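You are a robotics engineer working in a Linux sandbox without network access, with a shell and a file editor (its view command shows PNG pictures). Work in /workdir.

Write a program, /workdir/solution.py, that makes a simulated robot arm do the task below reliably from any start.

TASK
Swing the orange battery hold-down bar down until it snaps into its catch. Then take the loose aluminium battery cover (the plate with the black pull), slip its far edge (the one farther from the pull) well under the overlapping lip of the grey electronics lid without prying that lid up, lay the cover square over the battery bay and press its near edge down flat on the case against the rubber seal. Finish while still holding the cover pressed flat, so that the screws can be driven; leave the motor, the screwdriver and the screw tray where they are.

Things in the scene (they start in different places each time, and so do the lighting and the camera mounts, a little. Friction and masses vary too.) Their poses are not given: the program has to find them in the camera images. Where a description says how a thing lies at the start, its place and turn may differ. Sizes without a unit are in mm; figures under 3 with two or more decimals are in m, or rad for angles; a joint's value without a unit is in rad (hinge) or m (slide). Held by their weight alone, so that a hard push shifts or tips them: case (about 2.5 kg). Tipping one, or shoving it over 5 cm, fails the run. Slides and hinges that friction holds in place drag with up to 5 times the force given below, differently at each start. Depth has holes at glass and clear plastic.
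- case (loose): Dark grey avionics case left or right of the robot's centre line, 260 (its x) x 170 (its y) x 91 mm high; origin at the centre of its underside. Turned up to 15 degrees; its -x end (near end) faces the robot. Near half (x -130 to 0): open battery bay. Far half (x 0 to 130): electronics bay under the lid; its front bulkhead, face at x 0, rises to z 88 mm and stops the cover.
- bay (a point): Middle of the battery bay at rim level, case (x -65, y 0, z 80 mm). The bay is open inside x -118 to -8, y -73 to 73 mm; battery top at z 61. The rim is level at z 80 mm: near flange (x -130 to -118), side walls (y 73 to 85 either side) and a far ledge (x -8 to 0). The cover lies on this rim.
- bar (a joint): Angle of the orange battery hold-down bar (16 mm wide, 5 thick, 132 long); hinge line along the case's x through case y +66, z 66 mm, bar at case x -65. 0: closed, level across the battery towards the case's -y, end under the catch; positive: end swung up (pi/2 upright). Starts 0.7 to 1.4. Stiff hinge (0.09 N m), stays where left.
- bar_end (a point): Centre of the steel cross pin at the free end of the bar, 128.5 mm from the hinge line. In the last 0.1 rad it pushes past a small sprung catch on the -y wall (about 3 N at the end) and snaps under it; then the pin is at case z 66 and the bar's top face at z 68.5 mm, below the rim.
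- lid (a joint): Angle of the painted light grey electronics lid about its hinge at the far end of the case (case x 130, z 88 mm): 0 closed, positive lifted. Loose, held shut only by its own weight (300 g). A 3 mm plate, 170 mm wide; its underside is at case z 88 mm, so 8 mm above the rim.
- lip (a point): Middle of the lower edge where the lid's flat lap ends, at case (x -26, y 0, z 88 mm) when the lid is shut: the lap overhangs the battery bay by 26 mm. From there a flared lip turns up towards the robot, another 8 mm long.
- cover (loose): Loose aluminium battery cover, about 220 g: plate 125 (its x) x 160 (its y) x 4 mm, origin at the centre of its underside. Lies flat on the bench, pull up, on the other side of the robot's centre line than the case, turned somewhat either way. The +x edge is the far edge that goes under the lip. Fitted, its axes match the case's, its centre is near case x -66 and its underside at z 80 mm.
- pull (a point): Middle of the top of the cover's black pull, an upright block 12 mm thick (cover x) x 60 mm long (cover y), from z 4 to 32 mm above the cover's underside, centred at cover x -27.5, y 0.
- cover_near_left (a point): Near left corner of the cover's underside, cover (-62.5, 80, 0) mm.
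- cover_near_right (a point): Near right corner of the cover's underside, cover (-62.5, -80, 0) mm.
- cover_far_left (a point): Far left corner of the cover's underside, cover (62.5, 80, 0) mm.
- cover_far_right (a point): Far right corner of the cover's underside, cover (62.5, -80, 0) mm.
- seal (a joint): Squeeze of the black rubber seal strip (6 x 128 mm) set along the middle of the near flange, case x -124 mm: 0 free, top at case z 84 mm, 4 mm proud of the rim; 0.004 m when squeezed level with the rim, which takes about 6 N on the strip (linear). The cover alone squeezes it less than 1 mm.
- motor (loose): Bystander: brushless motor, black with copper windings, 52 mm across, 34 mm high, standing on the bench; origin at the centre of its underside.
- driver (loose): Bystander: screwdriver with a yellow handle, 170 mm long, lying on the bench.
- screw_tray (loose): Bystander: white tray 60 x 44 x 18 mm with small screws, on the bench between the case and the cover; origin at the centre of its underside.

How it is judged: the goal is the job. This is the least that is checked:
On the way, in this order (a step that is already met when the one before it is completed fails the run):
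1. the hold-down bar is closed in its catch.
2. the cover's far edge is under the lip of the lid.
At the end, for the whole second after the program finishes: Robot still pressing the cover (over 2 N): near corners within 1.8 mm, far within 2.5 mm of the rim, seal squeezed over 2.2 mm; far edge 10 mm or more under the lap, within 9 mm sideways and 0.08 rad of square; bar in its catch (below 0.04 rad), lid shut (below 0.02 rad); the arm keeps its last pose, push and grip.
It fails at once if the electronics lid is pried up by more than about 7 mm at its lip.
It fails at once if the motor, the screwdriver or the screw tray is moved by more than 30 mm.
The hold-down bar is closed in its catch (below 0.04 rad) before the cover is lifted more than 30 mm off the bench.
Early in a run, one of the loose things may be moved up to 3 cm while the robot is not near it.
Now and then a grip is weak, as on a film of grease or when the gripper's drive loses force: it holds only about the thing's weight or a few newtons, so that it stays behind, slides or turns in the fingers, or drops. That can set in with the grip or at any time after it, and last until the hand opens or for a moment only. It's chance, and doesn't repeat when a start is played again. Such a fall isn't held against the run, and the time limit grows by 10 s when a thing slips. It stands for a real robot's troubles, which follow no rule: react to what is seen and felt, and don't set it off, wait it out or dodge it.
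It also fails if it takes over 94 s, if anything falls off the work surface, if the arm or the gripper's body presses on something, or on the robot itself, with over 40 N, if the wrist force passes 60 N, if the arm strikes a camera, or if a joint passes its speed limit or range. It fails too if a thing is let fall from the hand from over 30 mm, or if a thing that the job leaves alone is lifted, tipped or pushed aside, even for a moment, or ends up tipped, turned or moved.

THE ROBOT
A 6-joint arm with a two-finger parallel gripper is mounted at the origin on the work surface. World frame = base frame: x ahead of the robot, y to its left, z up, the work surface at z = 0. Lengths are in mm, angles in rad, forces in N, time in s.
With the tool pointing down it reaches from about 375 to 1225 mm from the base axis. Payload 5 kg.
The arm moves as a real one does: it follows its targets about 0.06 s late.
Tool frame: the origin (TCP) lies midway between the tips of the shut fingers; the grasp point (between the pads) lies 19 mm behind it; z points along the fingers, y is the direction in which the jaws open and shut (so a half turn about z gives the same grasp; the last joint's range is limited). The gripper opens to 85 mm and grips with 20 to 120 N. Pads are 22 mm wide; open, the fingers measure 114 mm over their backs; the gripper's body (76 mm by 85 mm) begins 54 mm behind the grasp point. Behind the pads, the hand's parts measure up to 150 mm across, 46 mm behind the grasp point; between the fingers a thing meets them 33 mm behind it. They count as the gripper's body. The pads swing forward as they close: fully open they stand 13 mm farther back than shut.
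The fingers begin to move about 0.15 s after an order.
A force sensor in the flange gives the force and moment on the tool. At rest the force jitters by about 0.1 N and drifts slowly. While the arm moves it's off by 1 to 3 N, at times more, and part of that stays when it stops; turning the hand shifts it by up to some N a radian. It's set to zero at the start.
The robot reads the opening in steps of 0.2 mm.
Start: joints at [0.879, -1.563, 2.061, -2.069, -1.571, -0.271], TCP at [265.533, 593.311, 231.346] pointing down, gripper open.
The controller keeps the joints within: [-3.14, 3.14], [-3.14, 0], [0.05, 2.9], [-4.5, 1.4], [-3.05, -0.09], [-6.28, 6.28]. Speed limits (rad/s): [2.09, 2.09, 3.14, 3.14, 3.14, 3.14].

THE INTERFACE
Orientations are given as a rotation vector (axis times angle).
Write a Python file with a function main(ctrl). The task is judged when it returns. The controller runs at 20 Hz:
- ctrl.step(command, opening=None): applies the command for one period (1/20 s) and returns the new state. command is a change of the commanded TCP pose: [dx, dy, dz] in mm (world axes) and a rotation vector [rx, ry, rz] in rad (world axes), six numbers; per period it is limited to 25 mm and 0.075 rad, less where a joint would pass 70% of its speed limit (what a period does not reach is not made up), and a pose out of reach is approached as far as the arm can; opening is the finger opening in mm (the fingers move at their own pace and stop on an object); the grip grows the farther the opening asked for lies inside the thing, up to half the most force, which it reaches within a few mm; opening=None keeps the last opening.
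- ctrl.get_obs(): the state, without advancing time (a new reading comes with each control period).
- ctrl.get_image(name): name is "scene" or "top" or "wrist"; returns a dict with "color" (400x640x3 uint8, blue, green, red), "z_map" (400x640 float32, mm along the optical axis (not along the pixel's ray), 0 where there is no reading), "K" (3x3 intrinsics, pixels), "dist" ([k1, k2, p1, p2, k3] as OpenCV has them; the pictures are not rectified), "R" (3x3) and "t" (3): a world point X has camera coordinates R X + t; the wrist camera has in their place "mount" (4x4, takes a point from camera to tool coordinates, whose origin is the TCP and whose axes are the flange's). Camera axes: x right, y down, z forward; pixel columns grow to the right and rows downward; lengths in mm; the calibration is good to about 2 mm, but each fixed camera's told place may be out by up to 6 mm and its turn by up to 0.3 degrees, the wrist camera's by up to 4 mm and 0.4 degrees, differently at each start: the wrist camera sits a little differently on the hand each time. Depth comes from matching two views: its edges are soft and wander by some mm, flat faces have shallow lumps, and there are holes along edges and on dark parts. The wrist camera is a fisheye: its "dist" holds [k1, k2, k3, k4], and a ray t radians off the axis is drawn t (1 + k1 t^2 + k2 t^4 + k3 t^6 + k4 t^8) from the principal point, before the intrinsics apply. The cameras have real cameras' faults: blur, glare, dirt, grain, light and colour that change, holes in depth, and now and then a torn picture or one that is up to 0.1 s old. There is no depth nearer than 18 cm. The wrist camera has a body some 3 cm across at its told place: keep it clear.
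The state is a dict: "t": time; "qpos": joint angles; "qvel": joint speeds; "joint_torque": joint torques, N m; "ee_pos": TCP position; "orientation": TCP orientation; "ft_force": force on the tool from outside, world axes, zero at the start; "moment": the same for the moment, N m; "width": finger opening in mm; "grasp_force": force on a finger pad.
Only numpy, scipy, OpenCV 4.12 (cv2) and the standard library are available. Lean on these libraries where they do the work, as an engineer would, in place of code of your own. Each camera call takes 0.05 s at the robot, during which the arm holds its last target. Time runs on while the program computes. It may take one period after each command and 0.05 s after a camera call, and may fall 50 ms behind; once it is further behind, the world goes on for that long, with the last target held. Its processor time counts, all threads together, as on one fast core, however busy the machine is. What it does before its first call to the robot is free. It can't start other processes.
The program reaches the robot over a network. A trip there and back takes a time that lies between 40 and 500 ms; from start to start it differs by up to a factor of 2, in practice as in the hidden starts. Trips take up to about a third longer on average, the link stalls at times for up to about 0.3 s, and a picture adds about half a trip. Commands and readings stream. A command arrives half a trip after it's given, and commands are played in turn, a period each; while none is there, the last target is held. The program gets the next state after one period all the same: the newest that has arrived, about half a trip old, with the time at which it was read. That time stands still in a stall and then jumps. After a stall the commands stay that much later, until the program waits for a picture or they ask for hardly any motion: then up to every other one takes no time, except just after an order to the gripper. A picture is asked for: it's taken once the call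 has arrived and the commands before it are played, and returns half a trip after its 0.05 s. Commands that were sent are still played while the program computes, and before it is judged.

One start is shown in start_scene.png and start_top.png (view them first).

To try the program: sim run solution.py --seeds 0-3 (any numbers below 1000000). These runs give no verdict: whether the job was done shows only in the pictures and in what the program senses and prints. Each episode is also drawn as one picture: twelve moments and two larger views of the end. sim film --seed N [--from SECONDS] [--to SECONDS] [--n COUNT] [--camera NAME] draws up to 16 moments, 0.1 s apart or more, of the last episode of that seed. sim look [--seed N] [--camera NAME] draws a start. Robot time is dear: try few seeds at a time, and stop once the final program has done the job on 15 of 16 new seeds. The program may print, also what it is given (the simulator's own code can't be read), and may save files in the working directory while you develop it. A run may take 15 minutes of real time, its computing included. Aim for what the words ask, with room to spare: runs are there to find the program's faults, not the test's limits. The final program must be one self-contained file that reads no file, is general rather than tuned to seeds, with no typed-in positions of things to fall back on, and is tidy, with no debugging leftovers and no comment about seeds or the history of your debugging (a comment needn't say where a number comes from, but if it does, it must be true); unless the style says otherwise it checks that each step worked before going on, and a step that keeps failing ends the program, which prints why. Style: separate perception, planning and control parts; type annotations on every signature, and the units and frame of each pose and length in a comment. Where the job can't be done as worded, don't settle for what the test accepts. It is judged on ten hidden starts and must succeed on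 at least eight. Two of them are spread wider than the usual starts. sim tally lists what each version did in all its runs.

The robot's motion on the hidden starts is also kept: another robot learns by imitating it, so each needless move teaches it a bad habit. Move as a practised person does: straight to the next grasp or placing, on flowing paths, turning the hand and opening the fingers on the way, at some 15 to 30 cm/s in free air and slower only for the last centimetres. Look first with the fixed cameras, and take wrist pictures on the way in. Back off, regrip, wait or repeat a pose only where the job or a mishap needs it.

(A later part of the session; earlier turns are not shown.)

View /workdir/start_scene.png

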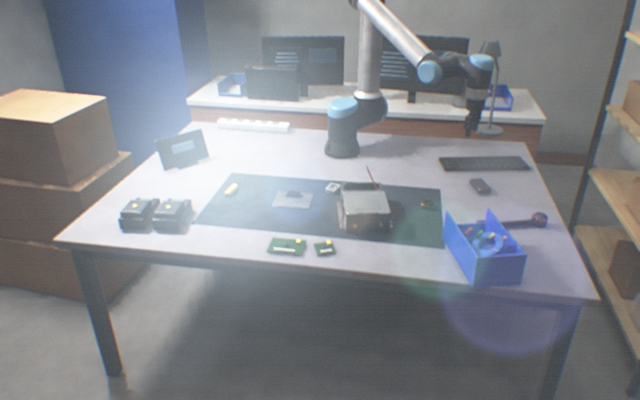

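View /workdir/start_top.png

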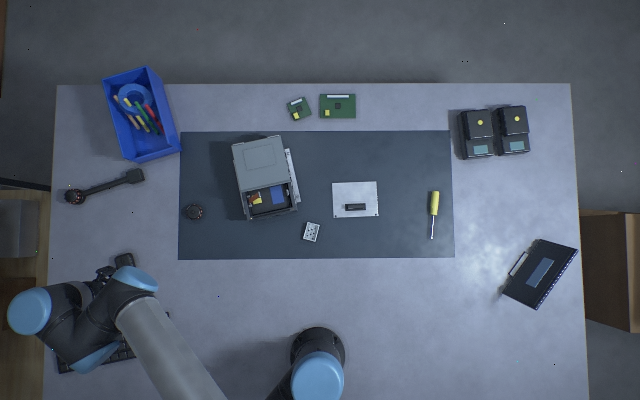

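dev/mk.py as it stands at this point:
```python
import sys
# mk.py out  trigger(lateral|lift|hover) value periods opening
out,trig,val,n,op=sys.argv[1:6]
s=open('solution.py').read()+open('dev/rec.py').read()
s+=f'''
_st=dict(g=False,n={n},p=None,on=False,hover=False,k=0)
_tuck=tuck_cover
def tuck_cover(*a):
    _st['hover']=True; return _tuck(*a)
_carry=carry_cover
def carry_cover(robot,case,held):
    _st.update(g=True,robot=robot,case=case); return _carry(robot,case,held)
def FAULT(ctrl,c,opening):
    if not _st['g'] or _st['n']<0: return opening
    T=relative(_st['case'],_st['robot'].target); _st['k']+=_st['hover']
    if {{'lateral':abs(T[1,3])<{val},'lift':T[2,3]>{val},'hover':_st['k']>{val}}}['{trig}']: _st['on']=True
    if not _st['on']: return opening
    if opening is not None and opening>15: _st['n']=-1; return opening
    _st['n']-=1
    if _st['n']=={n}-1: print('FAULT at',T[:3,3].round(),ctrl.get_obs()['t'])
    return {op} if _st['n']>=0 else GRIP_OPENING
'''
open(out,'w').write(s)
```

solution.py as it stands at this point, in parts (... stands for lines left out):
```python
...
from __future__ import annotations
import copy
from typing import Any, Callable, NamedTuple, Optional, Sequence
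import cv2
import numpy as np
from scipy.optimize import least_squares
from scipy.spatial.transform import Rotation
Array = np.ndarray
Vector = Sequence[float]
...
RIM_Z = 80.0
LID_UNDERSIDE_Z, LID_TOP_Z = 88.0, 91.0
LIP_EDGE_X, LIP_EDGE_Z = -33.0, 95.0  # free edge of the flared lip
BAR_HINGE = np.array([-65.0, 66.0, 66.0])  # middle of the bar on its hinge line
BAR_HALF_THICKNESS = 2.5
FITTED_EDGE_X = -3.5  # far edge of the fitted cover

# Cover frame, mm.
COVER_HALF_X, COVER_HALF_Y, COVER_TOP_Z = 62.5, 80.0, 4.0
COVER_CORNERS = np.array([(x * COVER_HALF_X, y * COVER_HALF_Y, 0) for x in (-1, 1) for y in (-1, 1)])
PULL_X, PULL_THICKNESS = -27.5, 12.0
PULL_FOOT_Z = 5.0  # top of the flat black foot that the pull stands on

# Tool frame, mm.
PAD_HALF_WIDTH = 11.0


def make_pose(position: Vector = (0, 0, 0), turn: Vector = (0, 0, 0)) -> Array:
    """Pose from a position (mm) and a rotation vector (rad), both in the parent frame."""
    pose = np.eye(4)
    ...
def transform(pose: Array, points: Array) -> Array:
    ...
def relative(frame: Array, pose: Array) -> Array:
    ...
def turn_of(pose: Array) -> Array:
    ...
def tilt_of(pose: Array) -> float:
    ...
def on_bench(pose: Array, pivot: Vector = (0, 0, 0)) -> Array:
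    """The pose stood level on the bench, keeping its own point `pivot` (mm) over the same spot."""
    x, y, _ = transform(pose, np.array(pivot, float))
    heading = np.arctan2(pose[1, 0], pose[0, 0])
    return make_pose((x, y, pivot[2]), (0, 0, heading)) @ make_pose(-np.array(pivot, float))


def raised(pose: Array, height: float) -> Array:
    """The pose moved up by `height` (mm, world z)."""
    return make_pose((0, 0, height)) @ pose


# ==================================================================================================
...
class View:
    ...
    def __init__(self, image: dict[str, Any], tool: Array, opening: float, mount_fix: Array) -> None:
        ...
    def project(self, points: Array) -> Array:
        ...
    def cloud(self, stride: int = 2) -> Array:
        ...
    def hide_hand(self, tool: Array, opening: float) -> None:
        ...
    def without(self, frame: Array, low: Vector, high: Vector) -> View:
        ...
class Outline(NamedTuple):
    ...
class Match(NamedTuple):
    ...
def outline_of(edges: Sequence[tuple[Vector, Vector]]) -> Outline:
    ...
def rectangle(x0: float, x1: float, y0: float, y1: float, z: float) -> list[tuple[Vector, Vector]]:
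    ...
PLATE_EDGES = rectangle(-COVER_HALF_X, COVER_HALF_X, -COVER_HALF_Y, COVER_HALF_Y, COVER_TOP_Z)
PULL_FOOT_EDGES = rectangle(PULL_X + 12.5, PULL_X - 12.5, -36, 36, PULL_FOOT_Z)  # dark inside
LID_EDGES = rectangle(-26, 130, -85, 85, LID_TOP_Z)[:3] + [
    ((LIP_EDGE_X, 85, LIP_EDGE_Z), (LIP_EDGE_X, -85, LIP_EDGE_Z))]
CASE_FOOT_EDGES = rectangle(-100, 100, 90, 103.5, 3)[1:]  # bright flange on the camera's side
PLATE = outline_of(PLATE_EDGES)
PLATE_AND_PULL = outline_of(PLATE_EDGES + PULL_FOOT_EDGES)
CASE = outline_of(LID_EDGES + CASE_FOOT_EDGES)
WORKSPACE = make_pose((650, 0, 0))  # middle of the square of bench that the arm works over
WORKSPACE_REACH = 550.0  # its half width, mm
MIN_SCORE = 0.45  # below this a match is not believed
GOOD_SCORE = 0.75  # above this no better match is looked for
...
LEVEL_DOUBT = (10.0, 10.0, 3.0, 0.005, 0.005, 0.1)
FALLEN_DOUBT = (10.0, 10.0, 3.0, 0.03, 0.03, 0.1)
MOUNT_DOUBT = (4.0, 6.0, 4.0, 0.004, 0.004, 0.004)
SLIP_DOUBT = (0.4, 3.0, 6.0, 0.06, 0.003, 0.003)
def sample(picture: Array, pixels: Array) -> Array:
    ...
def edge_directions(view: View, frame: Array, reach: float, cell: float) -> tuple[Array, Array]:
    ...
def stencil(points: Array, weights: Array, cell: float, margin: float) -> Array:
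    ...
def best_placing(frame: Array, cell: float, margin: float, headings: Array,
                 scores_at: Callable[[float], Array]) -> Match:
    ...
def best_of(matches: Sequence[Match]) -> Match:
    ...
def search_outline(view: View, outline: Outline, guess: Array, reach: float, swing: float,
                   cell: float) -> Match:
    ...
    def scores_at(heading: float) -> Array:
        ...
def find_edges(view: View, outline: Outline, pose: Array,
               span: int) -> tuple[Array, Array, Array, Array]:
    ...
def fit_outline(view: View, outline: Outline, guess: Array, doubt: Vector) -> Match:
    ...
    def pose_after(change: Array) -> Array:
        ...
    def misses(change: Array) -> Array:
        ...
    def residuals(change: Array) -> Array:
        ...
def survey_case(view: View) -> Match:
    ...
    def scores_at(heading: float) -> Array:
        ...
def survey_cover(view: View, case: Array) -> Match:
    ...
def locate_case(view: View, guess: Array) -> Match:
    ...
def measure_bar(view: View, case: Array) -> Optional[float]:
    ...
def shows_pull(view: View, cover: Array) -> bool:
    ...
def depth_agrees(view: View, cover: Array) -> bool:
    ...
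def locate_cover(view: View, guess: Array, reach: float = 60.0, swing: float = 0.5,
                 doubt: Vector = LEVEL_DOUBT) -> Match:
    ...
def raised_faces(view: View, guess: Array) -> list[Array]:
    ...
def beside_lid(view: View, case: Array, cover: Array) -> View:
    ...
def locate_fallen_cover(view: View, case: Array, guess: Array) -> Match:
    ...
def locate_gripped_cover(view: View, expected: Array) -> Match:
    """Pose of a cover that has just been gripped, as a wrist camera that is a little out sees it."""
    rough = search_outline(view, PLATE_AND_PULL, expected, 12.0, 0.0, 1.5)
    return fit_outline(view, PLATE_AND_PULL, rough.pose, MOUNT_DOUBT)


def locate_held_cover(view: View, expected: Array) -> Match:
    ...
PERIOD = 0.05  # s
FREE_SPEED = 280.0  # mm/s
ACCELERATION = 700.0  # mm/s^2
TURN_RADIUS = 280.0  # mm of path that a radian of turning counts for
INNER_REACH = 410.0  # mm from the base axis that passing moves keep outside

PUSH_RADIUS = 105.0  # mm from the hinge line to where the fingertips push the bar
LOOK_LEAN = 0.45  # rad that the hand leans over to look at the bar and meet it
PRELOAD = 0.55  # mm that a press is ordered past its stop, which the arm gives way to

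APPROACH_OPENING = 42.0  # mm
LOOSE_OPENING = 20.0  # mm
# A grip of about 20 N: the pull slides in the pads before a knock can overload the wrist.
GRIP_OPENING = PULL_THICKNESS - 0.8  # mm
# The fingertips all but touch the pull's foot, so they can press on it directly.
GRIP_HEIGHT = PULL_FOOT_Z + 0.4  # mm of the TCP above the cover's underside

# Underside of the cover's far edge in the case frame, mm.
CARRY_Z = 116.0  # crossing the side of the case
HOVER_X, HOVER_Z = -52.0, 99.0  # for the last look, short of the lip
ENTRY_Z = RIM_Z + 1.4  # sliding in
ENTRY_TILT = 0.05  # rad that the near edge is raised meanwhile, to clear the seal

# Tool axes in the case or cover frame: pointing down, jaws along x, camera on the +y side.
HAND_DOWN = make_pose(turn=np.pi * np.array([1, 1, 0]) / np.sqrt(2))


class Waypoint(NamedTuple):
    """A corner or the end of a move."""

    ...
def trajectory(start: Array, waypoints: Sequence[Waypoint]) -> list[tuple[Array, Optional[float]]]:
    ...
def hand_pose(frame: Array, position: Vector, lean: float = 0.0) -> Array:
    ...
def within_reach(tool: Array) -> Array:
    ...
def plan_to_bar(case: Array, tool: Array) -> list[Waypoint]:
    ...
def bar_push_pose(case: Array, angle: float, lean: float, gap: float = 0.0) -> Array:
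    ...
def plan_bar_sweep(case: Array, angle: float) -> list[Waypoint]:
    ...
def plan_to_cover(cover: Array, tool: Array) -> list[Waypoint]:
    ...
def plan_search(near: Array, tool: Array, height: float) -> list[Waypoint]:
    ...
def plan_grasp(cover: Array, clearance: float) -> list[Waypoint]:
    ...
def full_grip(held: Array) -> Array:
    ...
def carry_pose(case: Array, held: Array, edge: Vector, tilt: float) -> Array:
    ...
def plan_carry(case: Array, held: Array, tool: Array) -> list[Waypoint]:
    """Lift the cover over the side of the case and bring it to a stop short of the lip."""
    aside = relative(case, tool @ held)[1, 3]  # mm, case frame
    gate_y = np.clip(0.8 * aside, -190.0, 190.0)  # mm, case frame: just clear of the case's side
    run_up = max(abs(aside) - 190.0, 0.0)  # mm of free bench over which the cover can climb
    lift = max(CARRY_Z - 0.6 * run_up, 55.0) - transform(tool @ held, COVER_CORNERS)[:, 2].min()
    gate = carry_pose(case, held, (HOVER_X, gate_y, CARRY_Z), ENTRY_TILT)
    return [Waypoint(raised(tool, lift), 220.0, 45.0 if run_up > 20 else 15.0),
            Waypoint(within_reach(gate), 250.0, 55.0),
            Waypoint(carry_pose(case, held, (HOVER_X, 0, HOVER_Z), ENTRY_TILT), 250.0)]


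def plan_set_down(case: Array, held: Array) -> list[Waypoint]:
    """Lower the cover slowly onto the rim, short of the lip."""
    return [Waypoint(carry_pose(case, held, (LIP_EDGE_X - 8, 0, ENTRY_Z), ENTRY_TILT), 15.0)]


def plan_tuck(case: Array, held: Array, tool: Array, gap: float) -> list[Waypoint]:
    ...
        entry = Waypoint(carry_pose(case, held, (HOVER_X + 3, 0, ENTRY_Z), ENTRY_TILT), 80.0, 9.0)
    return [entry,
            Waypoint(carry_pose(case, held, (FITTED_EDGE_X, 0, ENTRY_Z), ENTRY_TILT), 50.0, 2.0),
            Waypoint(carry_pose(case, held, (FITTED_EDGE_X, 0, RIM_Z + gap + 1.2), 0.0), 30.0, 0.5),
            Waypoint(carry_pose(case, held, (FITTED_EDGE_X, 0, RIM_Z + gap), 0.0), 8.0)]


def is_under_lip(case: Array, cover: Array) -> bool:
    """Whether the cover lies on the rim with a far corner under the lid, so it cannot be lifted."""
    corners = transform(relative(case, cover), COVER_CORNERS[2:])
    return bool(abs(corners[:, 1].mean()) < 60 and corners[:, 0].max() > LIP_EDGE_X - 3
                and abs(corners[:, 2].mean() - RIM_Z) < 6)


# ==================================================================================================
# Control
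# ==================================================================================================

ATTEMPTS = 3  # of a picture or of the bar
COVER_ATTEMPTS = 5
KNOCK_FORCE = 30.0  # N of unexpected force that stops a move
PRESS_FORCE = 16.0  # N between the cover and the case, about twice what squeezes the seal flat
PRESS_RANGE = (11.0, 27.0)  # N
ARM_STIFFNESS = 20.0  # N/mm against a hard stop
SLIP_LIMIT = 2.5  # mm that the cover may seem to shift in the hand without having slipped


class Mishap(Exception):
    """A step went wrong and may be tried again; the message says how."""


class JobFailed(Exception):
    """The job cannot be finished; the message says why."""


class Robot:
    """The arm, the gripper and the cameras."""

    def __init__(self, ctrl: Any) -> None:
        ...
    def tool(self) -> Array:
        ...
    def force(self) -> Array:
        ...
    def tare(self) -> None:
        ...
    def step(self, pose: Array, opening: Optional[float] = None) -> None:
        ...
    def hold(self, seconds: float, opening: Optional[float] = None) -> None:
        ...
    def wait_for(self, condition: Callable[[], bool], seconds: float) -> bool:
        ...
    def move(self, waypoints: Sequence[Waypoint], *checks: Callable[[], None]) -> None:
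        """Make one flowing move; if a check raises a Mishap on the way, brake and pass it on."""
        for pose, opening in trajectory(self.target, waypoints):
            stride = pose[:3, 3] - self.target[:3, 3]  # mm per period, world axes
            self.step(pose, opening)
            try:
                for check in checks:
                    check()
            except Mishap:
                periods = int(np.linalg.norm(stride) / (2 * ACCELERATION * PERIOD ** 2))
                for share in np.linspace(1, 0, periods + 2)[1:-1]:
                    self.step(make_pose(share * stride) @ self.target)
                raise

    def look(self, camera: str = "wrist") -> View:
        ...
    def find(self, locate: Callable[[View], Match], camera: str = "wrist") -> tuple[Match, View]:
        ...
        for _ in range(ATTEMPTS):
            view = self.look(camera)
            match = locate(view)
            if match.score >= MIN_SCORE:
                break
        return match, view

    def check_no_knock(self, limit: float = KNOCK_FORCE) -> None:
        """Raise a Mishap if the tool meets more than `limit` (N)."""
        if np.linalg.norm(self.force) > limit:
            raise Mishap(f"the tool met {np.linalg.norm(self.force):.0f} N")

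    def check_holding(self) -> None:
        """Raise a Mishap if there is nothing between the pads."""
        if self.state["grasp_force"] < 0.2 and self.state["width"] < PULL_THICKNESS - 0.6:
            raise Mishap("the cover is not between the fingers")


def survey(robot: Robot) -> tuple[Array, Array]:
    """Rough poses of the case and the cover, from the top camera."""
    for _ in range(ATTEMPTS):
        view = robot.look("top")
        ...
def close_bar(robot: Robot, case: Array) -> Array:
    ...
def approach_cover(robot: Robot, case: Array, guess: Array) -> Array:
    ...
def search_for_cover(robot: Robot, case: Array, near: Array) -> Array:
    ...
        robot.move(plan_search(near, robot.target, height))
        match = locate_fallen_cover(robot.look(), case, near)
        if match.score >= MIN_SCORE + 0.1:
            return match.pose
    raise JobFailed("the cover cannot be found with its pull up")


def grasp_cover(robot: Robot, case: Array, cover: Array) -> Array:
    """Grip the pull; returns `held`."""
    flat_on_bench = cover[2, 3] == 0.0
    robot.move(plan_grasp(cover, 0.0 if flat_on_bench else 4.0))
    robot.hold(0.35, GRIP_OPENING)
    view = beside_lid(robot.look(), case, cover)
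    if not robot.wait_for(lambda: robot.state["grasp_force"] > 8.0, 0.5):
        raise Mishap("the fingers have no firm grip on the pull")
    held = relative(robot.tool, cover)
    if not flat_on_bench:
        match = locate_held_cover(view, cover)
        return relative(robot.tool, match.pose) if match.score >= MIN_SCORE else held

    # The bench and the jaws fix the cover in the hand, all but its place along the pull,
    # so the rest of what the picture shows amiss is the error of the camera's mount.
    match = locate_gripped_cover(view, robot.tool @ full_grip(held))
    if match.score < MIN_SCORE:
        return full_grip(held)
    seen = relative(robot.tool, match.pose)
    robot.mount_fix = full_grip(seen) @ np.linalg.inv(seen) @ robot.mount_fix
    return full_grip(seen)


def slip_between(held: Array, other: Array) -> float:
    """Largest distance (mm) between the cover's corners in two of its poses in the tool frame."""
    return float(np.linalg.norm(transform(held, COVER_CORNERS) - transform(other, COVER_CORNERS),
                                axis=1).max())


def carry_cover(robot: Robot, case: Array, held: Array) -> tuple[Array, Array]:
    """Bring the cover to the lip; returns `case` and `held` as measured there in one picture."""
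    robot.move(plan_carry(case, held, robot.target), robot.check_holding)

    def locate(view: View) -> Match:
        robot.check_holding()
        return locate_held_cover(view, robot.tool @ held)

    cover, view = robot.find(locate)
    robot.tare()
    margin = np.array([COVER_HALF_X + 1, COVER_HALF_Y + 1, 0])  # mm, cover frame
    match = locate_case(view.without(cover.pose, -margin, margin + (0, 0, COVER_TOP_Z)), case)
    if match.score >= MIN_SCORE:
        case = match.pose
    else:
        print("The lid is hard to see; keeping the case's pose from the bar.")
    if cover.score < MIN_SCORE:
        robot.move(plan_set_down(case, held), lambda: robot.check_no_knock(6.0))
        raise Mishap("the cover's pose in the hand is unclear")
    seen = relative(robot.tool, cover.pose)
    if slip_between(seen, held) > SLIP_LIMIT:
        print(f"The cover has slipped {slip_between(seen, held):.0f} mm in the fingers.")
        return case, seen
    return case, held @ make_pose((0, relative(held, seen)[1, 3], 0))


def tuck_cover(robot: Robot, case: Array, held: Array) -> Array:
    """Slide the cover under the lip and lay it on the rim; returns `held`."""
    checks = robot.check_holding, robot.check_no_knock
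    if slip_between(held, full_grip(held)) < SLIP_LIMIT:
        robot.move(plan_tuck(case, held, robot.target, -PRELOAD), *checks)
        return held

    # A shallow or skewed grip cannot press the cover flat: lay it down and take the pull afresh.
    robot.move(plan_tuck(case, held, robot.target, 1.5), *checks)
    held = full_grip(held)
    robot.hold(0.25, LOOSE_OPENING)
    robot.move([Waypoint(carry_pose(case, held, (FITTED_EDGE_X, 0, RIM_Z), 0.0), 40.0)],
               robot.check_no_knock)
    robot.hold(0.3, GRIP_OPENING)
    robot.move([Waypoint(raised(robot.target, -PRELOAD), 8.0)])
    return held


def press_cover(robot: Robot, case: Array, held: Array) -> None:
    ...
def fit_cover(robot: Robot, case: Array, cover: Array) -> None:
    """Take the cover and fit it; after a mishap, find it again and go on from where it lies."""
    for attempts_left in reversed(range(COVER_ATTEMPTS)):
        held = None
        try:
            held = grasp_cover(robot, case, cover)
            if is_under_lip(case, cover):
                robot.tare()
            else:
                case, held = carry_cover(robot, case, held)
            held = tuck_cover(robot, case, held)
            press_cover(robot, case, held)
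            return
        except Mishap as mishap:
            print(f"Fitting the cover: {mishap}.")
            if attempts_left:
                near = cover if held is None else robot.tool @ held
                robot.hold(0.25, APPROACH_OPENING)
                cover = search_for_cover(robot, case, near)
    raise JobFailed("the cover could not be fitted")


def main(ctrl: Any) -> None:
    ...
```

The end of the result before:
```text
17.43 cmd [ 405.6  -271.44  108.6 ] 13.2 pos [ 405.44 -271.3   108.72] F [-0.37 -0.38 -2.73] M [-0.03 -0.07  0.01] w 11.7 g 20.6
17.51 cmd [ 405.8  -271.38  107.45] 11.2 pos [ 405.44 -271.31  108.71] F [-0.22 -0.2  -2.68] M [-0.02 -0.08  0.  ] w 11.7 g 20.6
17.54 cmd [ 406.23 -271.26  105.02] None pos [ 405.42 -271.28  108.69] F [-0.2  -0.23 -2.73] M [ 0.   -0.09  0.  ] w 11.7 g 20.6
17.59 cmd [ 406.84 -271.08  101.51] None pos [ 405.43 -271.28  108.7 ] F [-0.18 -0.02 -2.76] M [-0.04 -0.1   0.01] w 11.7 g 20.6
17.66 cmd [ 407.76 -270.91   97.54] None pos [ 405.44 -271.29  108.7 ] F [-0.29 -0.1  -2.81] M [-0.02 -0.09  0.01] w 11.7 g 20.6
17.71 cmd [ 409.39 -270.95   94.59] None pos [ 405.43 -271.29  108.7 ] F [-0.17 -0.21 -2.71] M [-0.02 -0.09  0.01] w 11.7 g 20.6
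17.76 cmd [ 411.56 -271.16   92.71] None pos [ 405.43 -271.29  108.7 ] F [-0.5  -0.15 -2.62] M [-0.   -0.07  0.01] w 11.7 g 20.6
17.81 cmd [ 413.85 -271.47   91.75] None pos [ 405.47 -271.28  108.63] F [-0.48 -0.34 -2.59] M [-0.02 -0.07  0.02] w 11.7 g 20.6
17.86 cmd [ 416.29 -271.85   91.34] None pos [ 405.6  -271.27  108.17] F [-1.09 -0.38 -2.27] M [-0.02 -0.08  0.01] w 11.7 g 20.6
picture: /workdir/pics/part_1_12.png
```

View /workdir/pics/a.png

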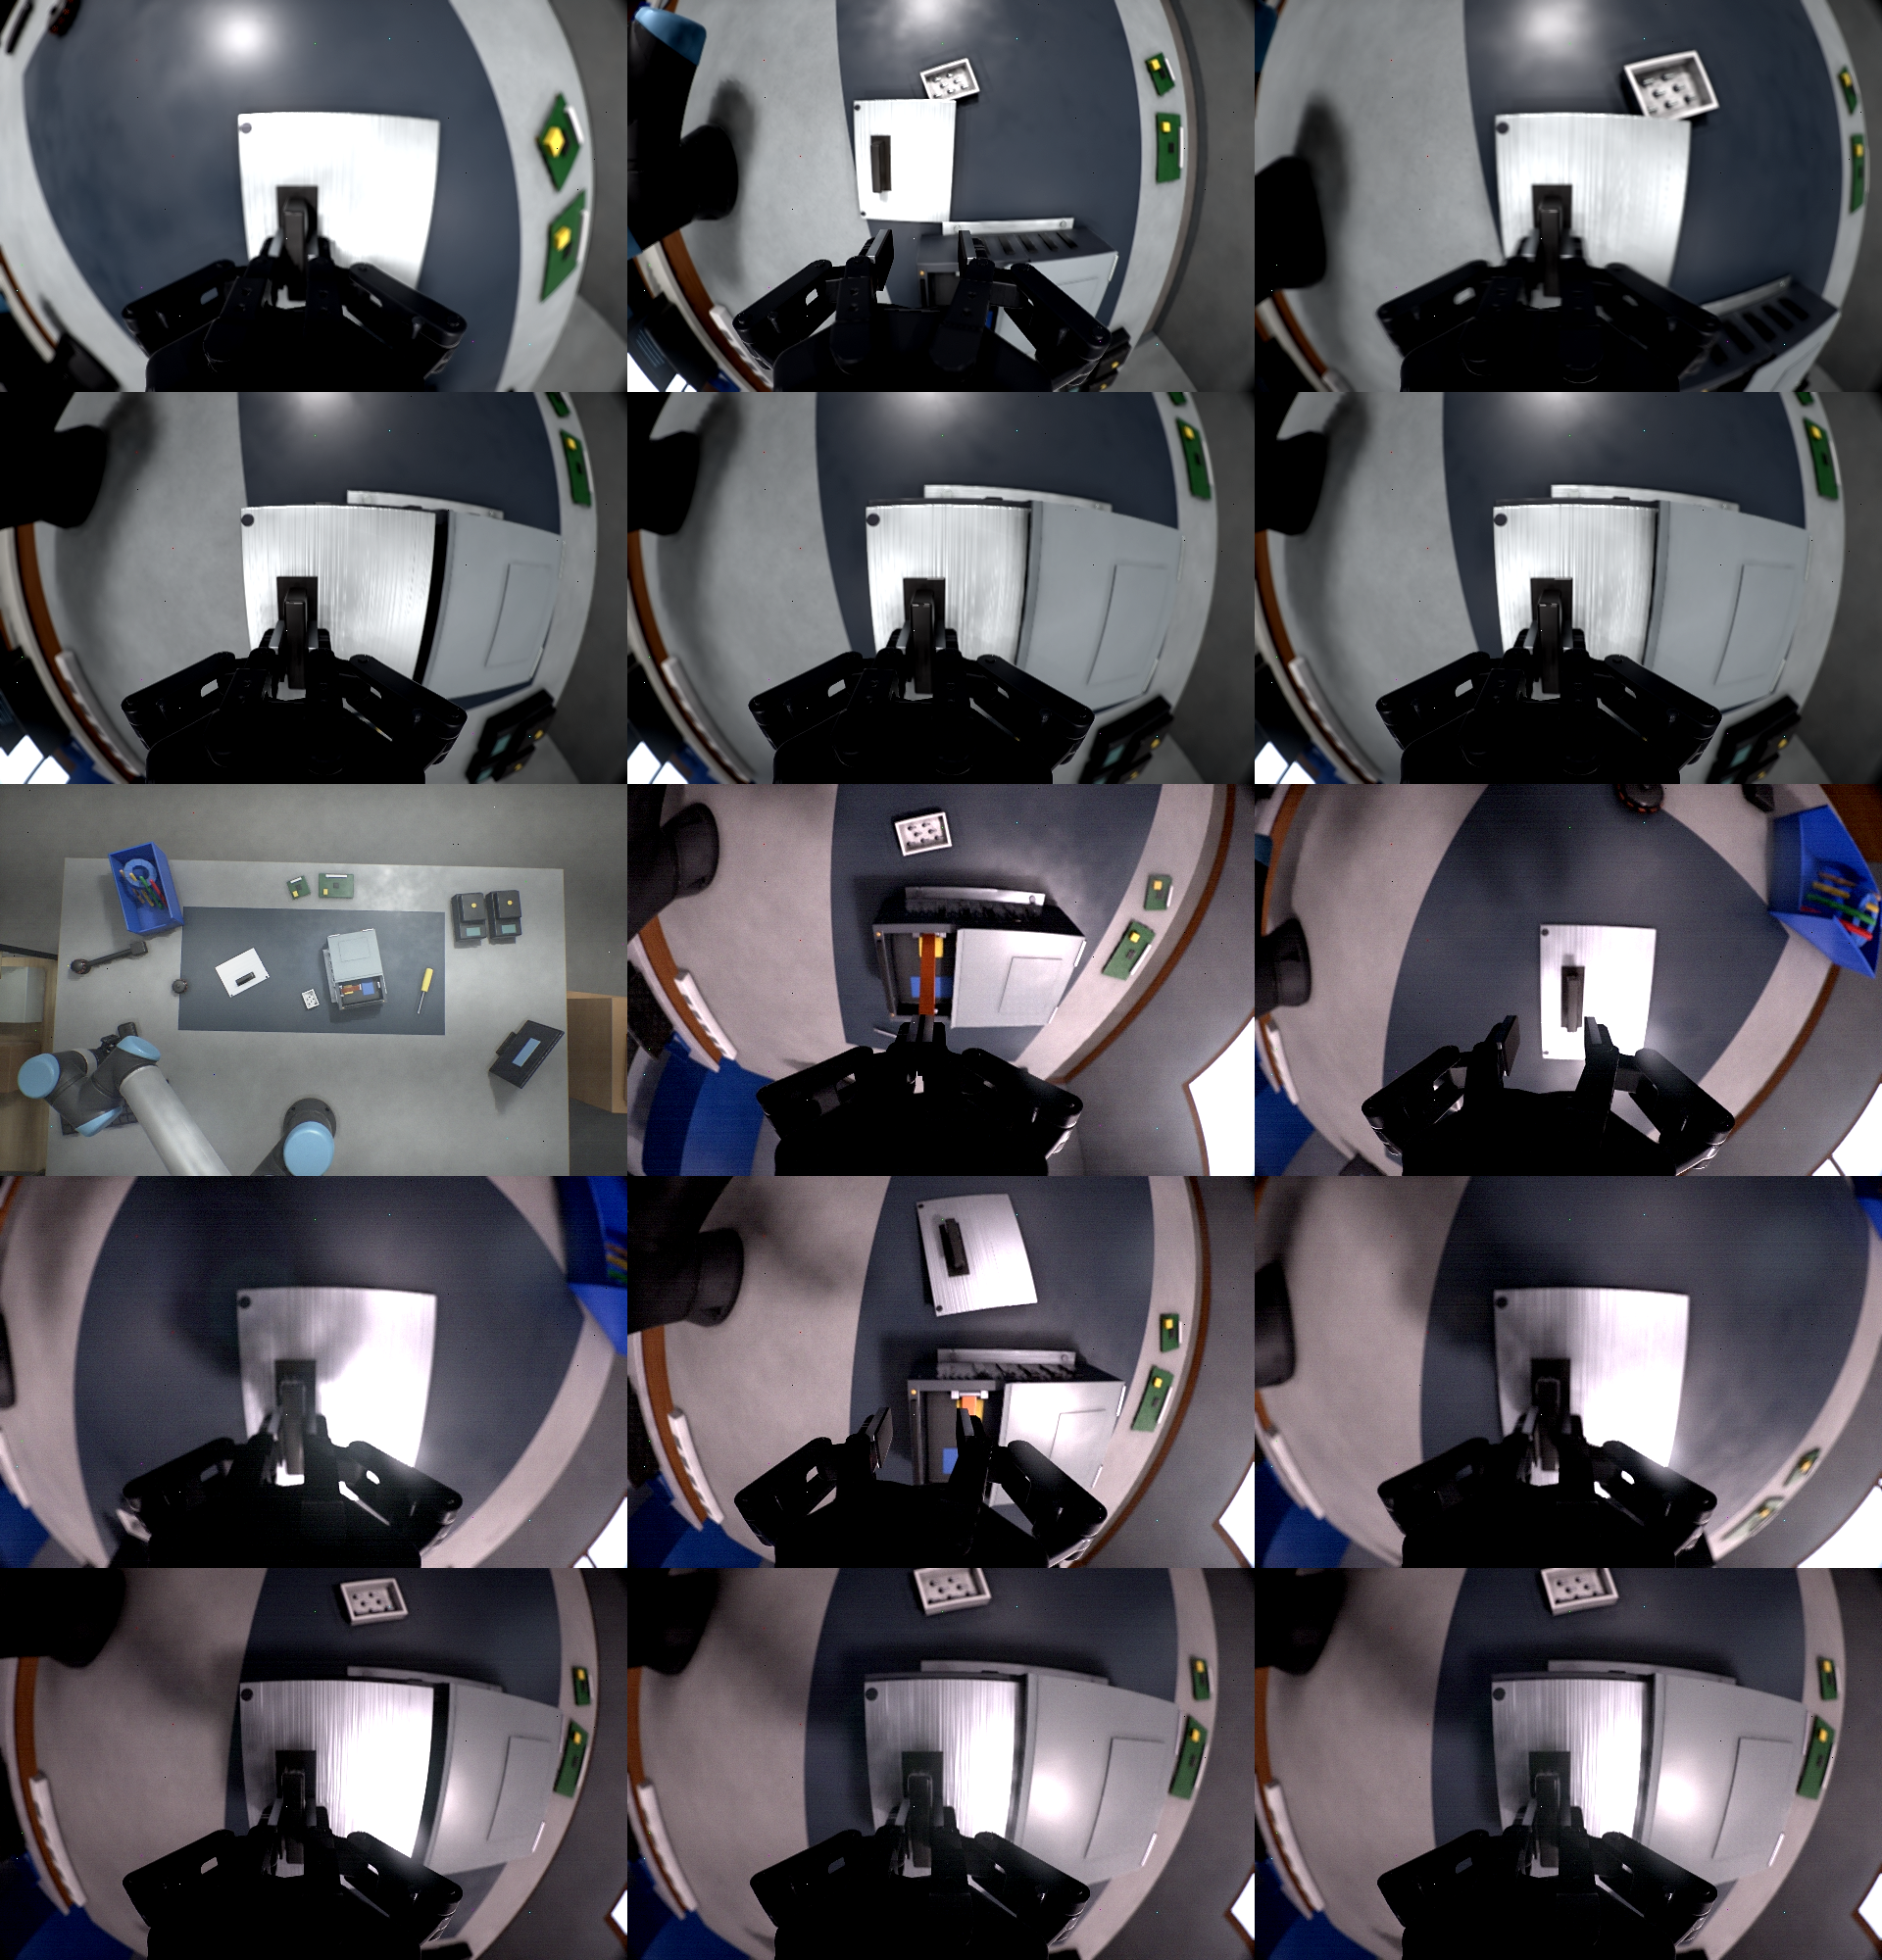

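```bash
cd /workdir; cat solution.py dev/rec.py > dev/fx.py; cat >> dev/fx.py <<'E'
def creep(robot,mm,step,stop,tag):
    robot.hold(.6); robot.tare(); z0=robot.tool[2,3]; L=[]
    for i in range(int(mm/step)):
        robot.step(raised(robot.target,-step)); L.append((round(z0-robot.tool[2,3],1),round(float(np.linalg.norm(robot.force))),round(robot.state['grasp_force'])))
        if np.linalg.norm(robot.force)>stop: break
    print(tag,[tuple(map(float,l)) for l in L[::3]])
def fit_cover(robot,case,cover):
    for op in (11.5,11.2):
        robot.move(plan_grasp(cover,8.0)[2:]); robot.hold(.6,op); creep(robot,4,.08,42,'flat %.1f'%op); robot.hold(.4,20.)
    held=grasp_cover(robot,case,cover); case,held=carry_cover(robot,case,held)
    robot.move([Waypoint(carry_pose(case,held,(-46,0,81.4),ENTRY_TILT),50)]); creep(robot,12,.12,30,'entry')
    robot.move([Waypoint(carry_pose(case,held,(-46,0,84),ENTRY_TILT),50)])
E
sim run dev/fx.py --seeds 12,7 | grep -v "^      "
```

```text
seed 12: ran (33.15 s, 0.78 s of it while the program computed)
  peaks (forces smoothed over 0.04 s; joint_speed as a share of its limit): {'wrist_N': 54.1, 'joint_speed': 0.29}
  printed:
    log data/r015_20557.pkl
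    flat 11.5 [(0.0, 0.0, 11.0), (0.0, 0.0, 11.0), (-0.0, 0.0, 11.0), (0.1, 6.0, 12.0), (0.1, 13.0, 13.0), (0.1, 17.0, 13.0), (0.2, 21.0, 14.0), (0.2, 26.0, 15.0), (0.2, 31.0, 15.0), (0.3, 36.0, 16.0), (0.5, 34.0, 16.0), (0.7, 36.0, 16.0), (0.9, 30.0, 16.0), (1.2, 35.0, 16.0), (1.5, 38.0, 17.0), (1.7, 36.0, 17.0), (1.8, 34.0, 17.0)]
    flat 11.2 [(0.0, 0.0, 18.0), (0.0, 0.0, 18.0), (-0.0, 0.0, 18.0), (0.0, 7.0, 19.0), (0.1, 12.0, 20.0), (0.1, 17.0, 20.0), (0.1, 21.0, 21.0), (0.2, 27.0, 22.0), (0.2, 32.0, 22.0), (0.3, 37.0, 23.0), (0.3, 42.0, 24.0)]
    entry [(-0.0, 0.0, 21.0), (-0.0, 0.0, 21.0), (-0.0, 0.0, 21.0), (0.1, 0.0, 21.0), (0.5, 0.0, 21.0), (0.9, 1.0, 21.0), (1.2, 2.0, 21.0), (1.5, 3.0, 21.0), (1.8, 6.0, 21.0), (2.0, 8.0, 22.0), (2.2, 9.0, 23.0), (2.5, 10.0, 25.0), (2.8, 12.0, 26.0), (3.1, 13.0, 29.0), (3.4, 14.0, 31.0), (3.8, 16.0, 34.0), (4.0, 17.0, 35.0), (4.4, 19.0, 38.0), (4.6, 20.0, 40.0), (4.9, 22.0, 43.0), (5.1, 23.0, 45.0), (5.5, 25.0, 48.0), (5.8, 28.0, 50.0)]
seed 7: ran (31.28 s, 0.59 s of it while the program computed)
  peaks (forces smoothed over 0.04 s; joint_speed as a share of its limit): {'wrist_N': 53.74, 'joint_speed': 0.3}
  printed:
    log data/r016_20558.pkl
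    flat 11.5 [(0.0, 0.0, 11.0), (-0.0, 0.0, 11.0), (0.0, 1.0, 11.0), (0.0, 10.0, 13.0), (0.1, 15.0, 13.0), (0.1, 19.0, 14.0), (0.2, 26.0, 15.0), (0.2, 27.0, 15.0), (0.4, 32.0, 16.0), (0.6, 29.0, 15.0), (0.8, 31.0, 16.0), (1.0, 33.0, 16.0), (1.2, 36.0, 16.0), (1.5, 32.0, 16.0), (1.7, 35.0, 17.0), (1.9, 35.0, 17.0), (2.2, 35.0, 17.0)]
    flat 11.2 [(0.0, 0.0, 18.0), (0.0, 0.0, 18.0), (0.0, 0.0, 18.0), (0.1, 9.0, 19.0), (0.1, 13.0, 20.0), (0.1, 21.0, 21.0), (0.2, 27.0, 22.0), (0.2, 31.0, 22.0), (0.3, 39.0, 23.0), (0.3, 43.0, 24.0)]
    The cover has slipped 3 mm in the fingers.
    entry [(-0.0, 0.0, 21.0), (-0.0, 0.0, 21.0), (0.0, 0.0, 21.0), (0.3, 0.0, 21.0), (0.5, 0.0, 21.0), (0.9, 0.0, 21.0), (1.3, 0.0, 21.0), (1.7, 1.0, 21.0), (2.0, 1.0, 21.0), (2.3, 2.0, 21.0), (2.6, 3.0, 21.0), (2.9, 4.0, 21.0), (3.2, 4.0, 21.0), (3.5, 6.0, 21.0), (3.9, 8.0, 22.0), (4.1, 9.0, 24.0), (4.4, 10.0, 26.0), (4.7, 12.0, 28.0), (5.0, 13.0, 30.0), (5.3, 15.0, 32.0), (5.6, 16.0, 34.0), (5.9, 17.0, 36.0), (6.2, 19.0, 39.0), (6.5, 21.0, 42.0), (6.8, 22.0, 44.0), (7.2, 24.0, 47.0), (7.4, 26.0, 49.0), (7.6, 32.0, 51.0)]
seed 7 drawn, picture: /workdir/pics/film_20_7.png
seed 12 drawn, picture: /workdir/pics/film_20_12.png
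2 run
```

```bash
cd /workdir; python3 - <<'E'
s=open('solution.py').read()
def rep(a,b):
    global s
    assert s.count(a)==1,a
    s=s.replace(a,b)
def between(a,b,new):
    global s
    i=s.index(a); j=s.index(b,i); s=s[:i]+new+s[j:]
rep('''    """Pose of a cover that has just been gripped, as a wrist camera that is a little out sees it."""
    rough = search_outline(view, PLATE_AND_PULL, expected, 12.0, 0.0, 1.5)
    return fit_outline(view, PLATE_AND_PULL, rough.pose, MOUNT_DOUBT)
''','''    """Pose of a cover that sits square in the jaws, a few mm from where it is expected."""
    rough = search_outline(view, PLATE_AND_PULL, expected, 12.0, 0.0, 1.5)
    return best_of([fit_outline(view, PLATE_AND_PULL, start, MOUNT_DOUBT)
                    for start in (expected, rough.pose)])
''')
between("LOOSE_OPENING = 20.0","# Tool axes in the case",'''LOOSE_OPENING = 18.0  # mm
# A light grip: under a flat push the pull slides in the pads before the wrist is overloaded.
GRIP_OPENING = PULL_THICKNESS - 0.6  # mm
# The fingertips reach down to the pull's foot, so they press on it directly, not by friction.
GRIP_HEIGHT = PULL_FOOT_Z + 0.1  # mm of the TCP above the cover's underside

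# Middle of the underside of the cover's far edge (mm, case frame), and the cover's tilt there.
CARRY_Z = 114.0  # crossing the side of the case
HOVER_EDGE, HOVER_TILT = (-51.0, 0.0, 93.0), 0.075  # for the last look, short of the lip
ENTRY_EDGE = (-42.0, 0.0, RIM_Z + 1.4)  # level with the slot under the lap
TUCKED_EDGE, TUCKED_TILT = (FITTED_EDGE_X, 0.0, RIM_Z + 1.4), 0.05  # still clear of the seal

''')
rep("gate = carry_pose(case, held, (HOVER_X, gate_y, CARRY_Z), ENTRY_TILT)","gate = carry_pose(case, held, (HOVER_EDGE[0], gate_y, CARRY_Z), HOVER_TILT)")
rep("carry_pose(case, held, (HOVER_X, 0, HOVER_Z), ENTRY_TILT), 250.0)","carry_pose(case, held, HOVER_EDGE, HOVER_TILT), 250.0)")
between("def plan_set_down","def is_under_lip",'''def plan_landing(case: Array, held: Array) -> list[Waypoint]:
    """Dip the far edge to the slot, slowly enough to stop if it meets the rim early."""
    return [Waypoint(carry_pose(case, held, ENTRY_EDGE, HOVER_TILT), 15.0, 2.5)]


def plan_tuck(case: Array, held: Array, tool: Array) -> list[Waypoint]:
    """Slide the far edge under the lap; if it is under the lip already, square it up first."""
    slide = [Waypoint(carry_pose(case, held, TUCKED_EDGE, TUCKED_TILT), 50.0)]
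    if not is_under_lip(case, tool @ held):
        return plan_landing(case, held) + slide
    edge_x = transform(relative(case, tool @ held), COVER_CORNERS[2:])[:, 0].mean()
    edge = (min(edge_x, FITTED_EDGE_X - 3), 0, TUCKED_EDGE[2])
    return [Waypoint(carry_pose(case, held, edge, TUCKED_TILT), 30.0)] + slide


def plan_lay_down(case: Array, held: Array, gap: float) -> list[Waypoint]:
    """Level the tucked cover `gap` mm above the rim; below 0 it is pressed onto the rim."""
    return [Waypoint(carry_pose(case, held, (FITTED_EDGE_X, 0, RIM_Z + gap + 1.2), 0.0), 30.0, 0.5),
            Waypoint(carry_pose(case, held, (FITTED_EDGE_X, 0, RIM_Z + gap), 0.0), 8.0)]


''')
rep('''KNOCK_FORCE = 30.0  # N of unexpected force that stops a move
''','''KNOCK_FORCE = 30.0  # N of unexpected force that stops a move
TOUCH_FORCE = 6.0  # N that stop the cover on its way under the lip, where it should touch nothing
''')
rep("SLIP_LIMIT = 2.5  # mm that the cover may seem to shift in the hand without having slipped","SLIP_LIMIT = 2.5  # mm that the cover may seem to shift in the hand without having slipped\nSEATED_GAP = 0.8  # mm that the cover's corners may be off the rim")
rep('''class JobFailed(''','''class Knock(Mishap):
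    """The tool met a force that it should not have."""


class JobFailed(''')
between('''        """Make one flowing move; if''','''    def look(''','''        """Make one flowing move; if a check raises a Mishap on the way, stop and pass it on.

        Readings come late, so after a Knock the arm goes back to where that was first felt.
        """
        stride = np.zeros(3)  # mm per period, world axes
        try:
            for pose, opening in trajectory(self.target, waypoints):
                stride = pose[:3, 3] - self.target[:3, 3]
                self.step(pose, opening)
                for check in checks:
                    check()
        except Knock:
            self.move([Waypoint(self.tool, 100.0)])
            raise
        except Mishap:
            periods = int(np.linalg.norm(stride) / (2 * ACCELERATION * PERIOD ** 2))
            for share in np.linspace(1, 0, periods + 2)[1:-1]:
                self.step(make_pose(share * stride) @ self.target)
            raise

''')
between("    def check_no_knock","    def check_holding",'''    def check_no_knock(self, limit: float = KNOCK_FORCE) -> None:
        """Raise a Knock if the tool meets more than `limit` (N)."""
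        if np.linalg.norm(self.force) > limit:
            raise Knock(f"the tool met {np.linalg.norm(self.force):.0f} N")

    def check_no_touch(self) -> None:
        """Raise a Knock if the tool meets even a light force."""
        self.check_no_knock(TOUCH_FORCE)

''')
rep("self.state[\"width\"] < PULL_THICKNESS - 0.6:","self.state[\"width\"] < PULL_THICKNESS - 0.2:")
between("def grasp_cover","    held = relative(robot.tool, cover)",'''def close_on_pull(robot: Robot) -> View:
    """Close the fingers, afresh if the grip is weak; returns a picture of the gripped cover."""
    for _ in range(ATTEMPTS):
        robot.hold(0.35, GRIP_OPENING)
        view = robot.look()
        if robot.wait_for(lambda: robot.state["grasp_force"] > 7.0, 0.4):
            return view
        robot.check_holding()
        print("The grip is weak; gripping again.")
        robot.hold(0.3, LOOSE_OPENING)
    raise Mishap("the fingers get no firm grip on the pull")


def grasp_cover(robot: Robot, case: Array, cover: Array) -> Array:
    """Grip the pull; returns `held`."""
    flat_on_bench = is_on_bench(cover)
    robot.tare()
    robot.move(plan_grasp(cover, 0.0 if flat_on_bench else 4.0), robot.check_no_knock)
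    view = beside_lid(close_on_pull(robot), case, cover)
''')
rep('''def raised(pose''','''def is_on_bench(pose: Array) -> bool:
    """Whether the pose is level on the bench, as `on_bench` leaves it."""
    return bool(abs(pose[2, 3]) < 1e-6 and tilt_of(pose) < 1e-6)


def raised(pose''')
between("def slip_between","def carry_cover",'''def slip_between(held: Array, other: Array) -> float:
    """How far (mm) two poses of the cover in the tool frame are apart; 0.01 rad counts as 1 mm."""
    change = relative(held, other)
    return float(max(np.linalg.norm(change[:3, 3]), 100 * np.linalg.norm(turn_of(change))))


''')
rep("robot.move(plan_set_down(case, held), lambda: robot.check_no_knock(6.0))","robot.move(plan_landing(case, held), robot.check_no_touch)")
between("def tuck_cover","def fit_cover",'''def retake_pull(robot: Robot, case: Array, held: Array) -> Array:
    """Grip the laid cover afresh, square and deep, and press it; returns `held`."""
    held = full_grip(held)
    robot.hold(0.2, LOOSE_OPENING)
    robot.move([Waypoint(carry_pose(case, held, (FITTED_EDGE_X, 0, RIM_Z), 0.0), 40.0)])
    robot.hold(0.25, GRIP_OPENING)
    robot.move([Waypoint(raised(robot.target, -PRELOAD), 8.0)])
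    return held


def tuck_cover(robot: Robot, case: Array, held: Array) -> Array:
    """Slide the cover under the lip and press it onto the rim; returns `held`."""
    limit_force = (robot.check_no_knock if is_under_lip(case, robot.target @ held)
                   else robot.check_no_touch)
    robot.move(plan_tuck(case, held, robot.target), robot.check_holding, limit_force)
    grip_is_true = slip_between(held, full_grip(held)) < 1.0
    robot.move(plan_lay_down(case, held, -PRELOAD if grip_is_true else 1.5), robot.check_no_knock)
    return held if grip_is_true else retake_pull(robot, case, held)


def gap_under(case: Array, cover: Array) -> float:
    """Height (mm) of the cover's highest corner above the rim."""
    return float(transform(relative(case, cover), COVER_CORNERS)[:, 2].max() - RIM_Z)


def press_cover(robot: Robot, case: Array, held: Array) -> None:
    """Trim the push on the cover until it is felt flat on the rim, then see that it is centred."""
    for _ in range(2 * ATTEMPTS):
        view = robot.look()
        robot.check_holding()
        push, gap = robot.force[2], gap_under(case, robot.tool @ held)  # N, mm
        if gap > SEATED_GAP and push > PRESS_RANGE[0]:
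            print("The cover has sunk in the fingers; gripping again.")
            held = retake_pull(robot, case, held)
        elif gap < -2 * SEATED_GAP:
            raise Mishap("the rim is not under the cover")
        elif PRESS_RANGE[0] < push < PRESS_RANGE[1]:
            break
        else:
            trim = np.clip((push - PRESS_FORCE) / ARM_STIFFNESS, -0.6, 0.8)  # mm, upwards
            robot.move([Waypoint(raised(robot.target, trim), 8.0)])
    else:
        raise Mishap(f"the cover does not seat ({gap:.1f} mm above the rim at {push:.0f} N)")

    # The jaws tell how far the cover is under the lap, the picture where it is sideways.
    cover = robot.tool @ held
    match = locate_gripped_cover(beside_lid(view, case, cover), cover)
    if match.score >= GOOD_SCORE:
        cover = cover @ make_pose((0, relative(cover, match.pose)[1, 3], 0))
    edge_x, aside, _ = transform(relative(case, cover), np.array([COVER_HALF_X, 0, 0]))  # mm
    report = (f"far edge at case x {edge_x:.1f} mm, {aside:.1f} mm off centre, "
              f"{gap:.1f} mm above the rim, pressed with {push:.0f} N")
    if abs(edge_x - FITTED_EDGE_X) > 5.0 or abs(aside) > 5.0:
        raise Mishap(f"the cover is out of place ({report})")
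    print(f"Cover fitted: {report}.")


''')
rep('''            if is_under_lip(case, cover):
                robot.tare()
            else:
''','''            if is_under_lip(case, robot.target @ held):
                robot.force_zero[2] -= COVER_WEIGHT  # as if the cover hung free in the hand
            else:
''')
rep("PULL_FOOT_Z = 5.0  # top of the flat black foot that the pull stands on\n","PULL_FOOT_Z = 5.0  # top of the flat black foot that the pull stands on\nCOVER_WEIGHT = 2.2  # N\n")
open('solution.py','w').write(s)
E
python3 dev/mk.py dev/fa.py hover 2 1 13.2; python3 dev/mk.py dev/fb.py lateral 260 1 12.7; python3 dev/mk.py dev/fc.py lift 5.3 10 13.5
sim run dev/fa.py --seeds 12; sim run dev/fb.py --seeds 14;  sim run dev/fc.py --seeds 15
```

```text
seed 12: ran (29.96 s, 1.12 s of it while the program computed)
  peaks (forces smoothed over 0.04 s; joint_speed as a share of its limit): {'wrist_N': 58.42, 'joint_speed': 0.28}
  printed:
    log data/r017_22042.pkl
      survey_case 0.83 [ 554. -296.    0.] [ 0.    0.   -0.15]
      survey_cover 0.87 [515.  299.6   0. ] [ 0.     0.    -0.131]
      locate_case 0.69 [ 552.9 -297.     0. ] [ 0.     0.    -0.166]
      measure_bar 0.8805840568994007
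      locate_cover 1.00 [499.6 305.9   3.4] [-0.003  0.001 -0.102]
      locate_gripped_cover 1.00  d [-0.5  0.5  4.1] [ 0.001 -0.001 -0.001] slip 4.2
      locate_held_cover 0.89  d [ 0.1 -0.2 -0.3] [-0.007 -0.     0.001] slip 0.7
      locate_case 0.70 [ 550.8 -293.9    0. ] [ 0.     0.    -0.166]
    FAULT at [-140.   -0.  104.] 17.2833
    Fitting the cover: the tool met 8 N.
      locate_cover 0.99 [ 442.8 -278.4   80.9] [-0.013  0.012 -0.162]
      locate_cover 0.99 [ 442.7 -278.5   80.5] [-0.013  0.012 -0.162]
      locate_cover 0.99 [ 442.8 -278.4   81.2] [-0.012  0.012 -0.162]
      locate_cover 0.00 [ 432.7 -329.    12.9] [-0.001  0.001 -1.728]
      locate_fallen_cover 0.99 [ 442.8 -278.4   80.9] [-0.013  0.012 -0.162]
      locate_held_cover 0.76  d [0.  0.5 0.8] [-0.002  0.     0.001] slip 0.9
      locate_held_cover 0.79  d [ 0.1 -0.  -0.5] [0.008 0.    0.001] slip 0.8
      locate_case 0.69 [ 551.1 -294.1    0. ] [ 0.     0.    -0.166]
      locate_gripped_cover 0.87  d [-1.2  0.7 -4.3] [-0.001 -0.    -0.   ] slip 4.5
    Cover fitted: far edge at case x -3.7 mm, 0.6 mm off centre, -0.4 mm above the rim, pressed with 16 N.
seed 12 drawn, picture: /workdir/pics/film_21_12.png
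1 run
seed 14: ran (29.22 s, 0.72 s of it while the program computed)
  peaks (forces smoothed over 0.04 s; joint_speed as a share of its limit): {'wrist_N': 26.19, 'joint_speed': 0.28}
  printed:
    log data/r018_23002.pkl
      survey_case 0.82 [ 562. -152.    0.] [0.  0.  0.2]
      survey_cover 0.85 [544.6 265.5   0. ] [0.    0.    0.524]
      locate_case 0.89 [ 560.6 -158.6    0. ] [0.   0.   0.19]
      measure_bar 1.2053140211645292
      locate_cover 1.00 [570.6 254.    2.1] [-0.006  0.     0.509]
      locate_gripped_cover 0.91  d [0.7 0.6 1.7] [-0.001 -0.     0.   ] slip 2.0
    FAULT at [-55. 258. 103.] 13.8917
      locate_held_cover 0.79  d [  0.9   0.6 -12.6] [-0.04  -0.002 -0.001] slip 12.7
      locate_case 0.69 [ 580.8 -219.1    0. ] [0.   0.   0.36]
    The cover has slipped 13 mm in the fingers.
      locate_gripped_cover 0.93  d [-0.1 -1.1  0.6] [ 0.  0. -0.] slip 1.2
    Cover fitted: far edge at case x -3.2 mm, -1.7 mm off centre, -0.2 mm above the rim, pressed with 14 N.
seed 14 drawn, picture: /workdir/pics/film_22_14.png
1 run
seed 15: ran (41.03 s, 1.95 s of it while the program computed)
  peaks (forces smoothed over 0.04 s; joint_speed as a share of its limit): {'wrist_N': 20.05, 'joint_speed': 0.33}
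  printed:
    log data/r019_23866.pkl
      survey_case 0.82 [562. 248.   0.] [ 0.    0.   -0.25]
      survey_cover 0.88 [ 563.  -119.6    0. ] [ 0.     0.    -0.071]
      locate_case 0.88 [556.9 239.    0. ] [ 0.     0.    -0.232]
      measure_bar 1.1545557099170916
      locate_cover 0.82 [ 580.4 -108.3    3.4] [-0.003  0.001 -0.078]
      locate_gripped_cover 0.75  d [-3.7  1.4  2.9] [-0.001  0.001 -0.001] slip 5.0
    FAULT at [  75. -337.    5.] 10.9417
    Fitting the cover: the cover is not between the fingers.
      locate_cover 0.00 [ 579.2 -107.5    1.8] [ 0.    -0.    -0.075]
      locate_fallen_cover 0.00 [ 579.2 -107.5    0. ] [ 0.     0.    -0.075]
      locate_cover 0.77 [549.6 170.1  83.1] [ 0.039 -0.069  1.329]
      locate_cover 0.00 [ 578.8 -108.3    1.4] [ 0.    -0.    -0.081]
      locate_fallen_cover 0.77 [549.6 170.1  83.1] [ 0.039 -0.069  1.329]
    Fitting the cover: the cover is not between the fingers.
      locate_cover 0.00 [536.6 214.9  92.7] [-0.019 -0.009  1.328]
      locate_cover 0.00 [559.  204.8  60.6] [-0.037 -0.031  1.33 ]
      locate_cover 0.00 [558.  206.   48.5] [0.183 0.158 1.329]
      locate_cover 0.00 [530.8 214.1  76.7] [-0.021 -0.012  1.329]
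      locate_cover 0.00 [546.9 199.8  -0. ] [ 0.    -0.     1.325]
      locate_fallen_cover 0.00 [546.9 199.8   0. ] [0.    0.    1.325]
      locate_cover 0.00 [611.9 246.4  92.4] [-0.008 -0.02   1.331]
      locate_cover 0.00 [559.7 202.7  59.6] [-0.031 -0.014  1.325]
      locate_cover 0.00 [422.1 236.9  80.3] [0.191 0.153 1.335]
      locate_cover 0.00 [551.  198.9  -0. ] [-0.    -0.     1.323]
      locate_fallen_cover 0.00 [551.  198.9   0. ] [0.    0.    1.323]
      survey_cover 0.88 [ 578. -102.    0.] [ 0.     0.    -0.071]
      locate_cover 0.83 [ 579.5 -108.3    1.2] [-0.003 -0.    -0.074]
      locate_fallen_cover 0.83 [ 579.5 -108.3    0. ] [ 0.     0.    -0.074]
      locate_gripped_cover 0.72  d [0.  1.8 0.2] [-0.001  0.    -0.001] slip 1.8
      locate_held_cover 0.91  d [ 0.1 -0.2  1.9] [-0.029 -0.     0.001] slip 2.9
      locate_case 0.78 [565.5 238.1   0. ] [ 0.     0.    -0.234]
    The cover has slipped 3 mm in the fingers.
      locate_gripped_cover 0.99  d [-0.2 -0.3  0.1] [-0.     0.     0.001] slip 0.4
    Cover fitted: far edge at case x -3.6 mm, -0.2 mm off centre, -0.3 mm above the rim, pressed with 14 N.
seed 15 drawn, picture: /workdir/pics/film_23_15.png
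1 run
```

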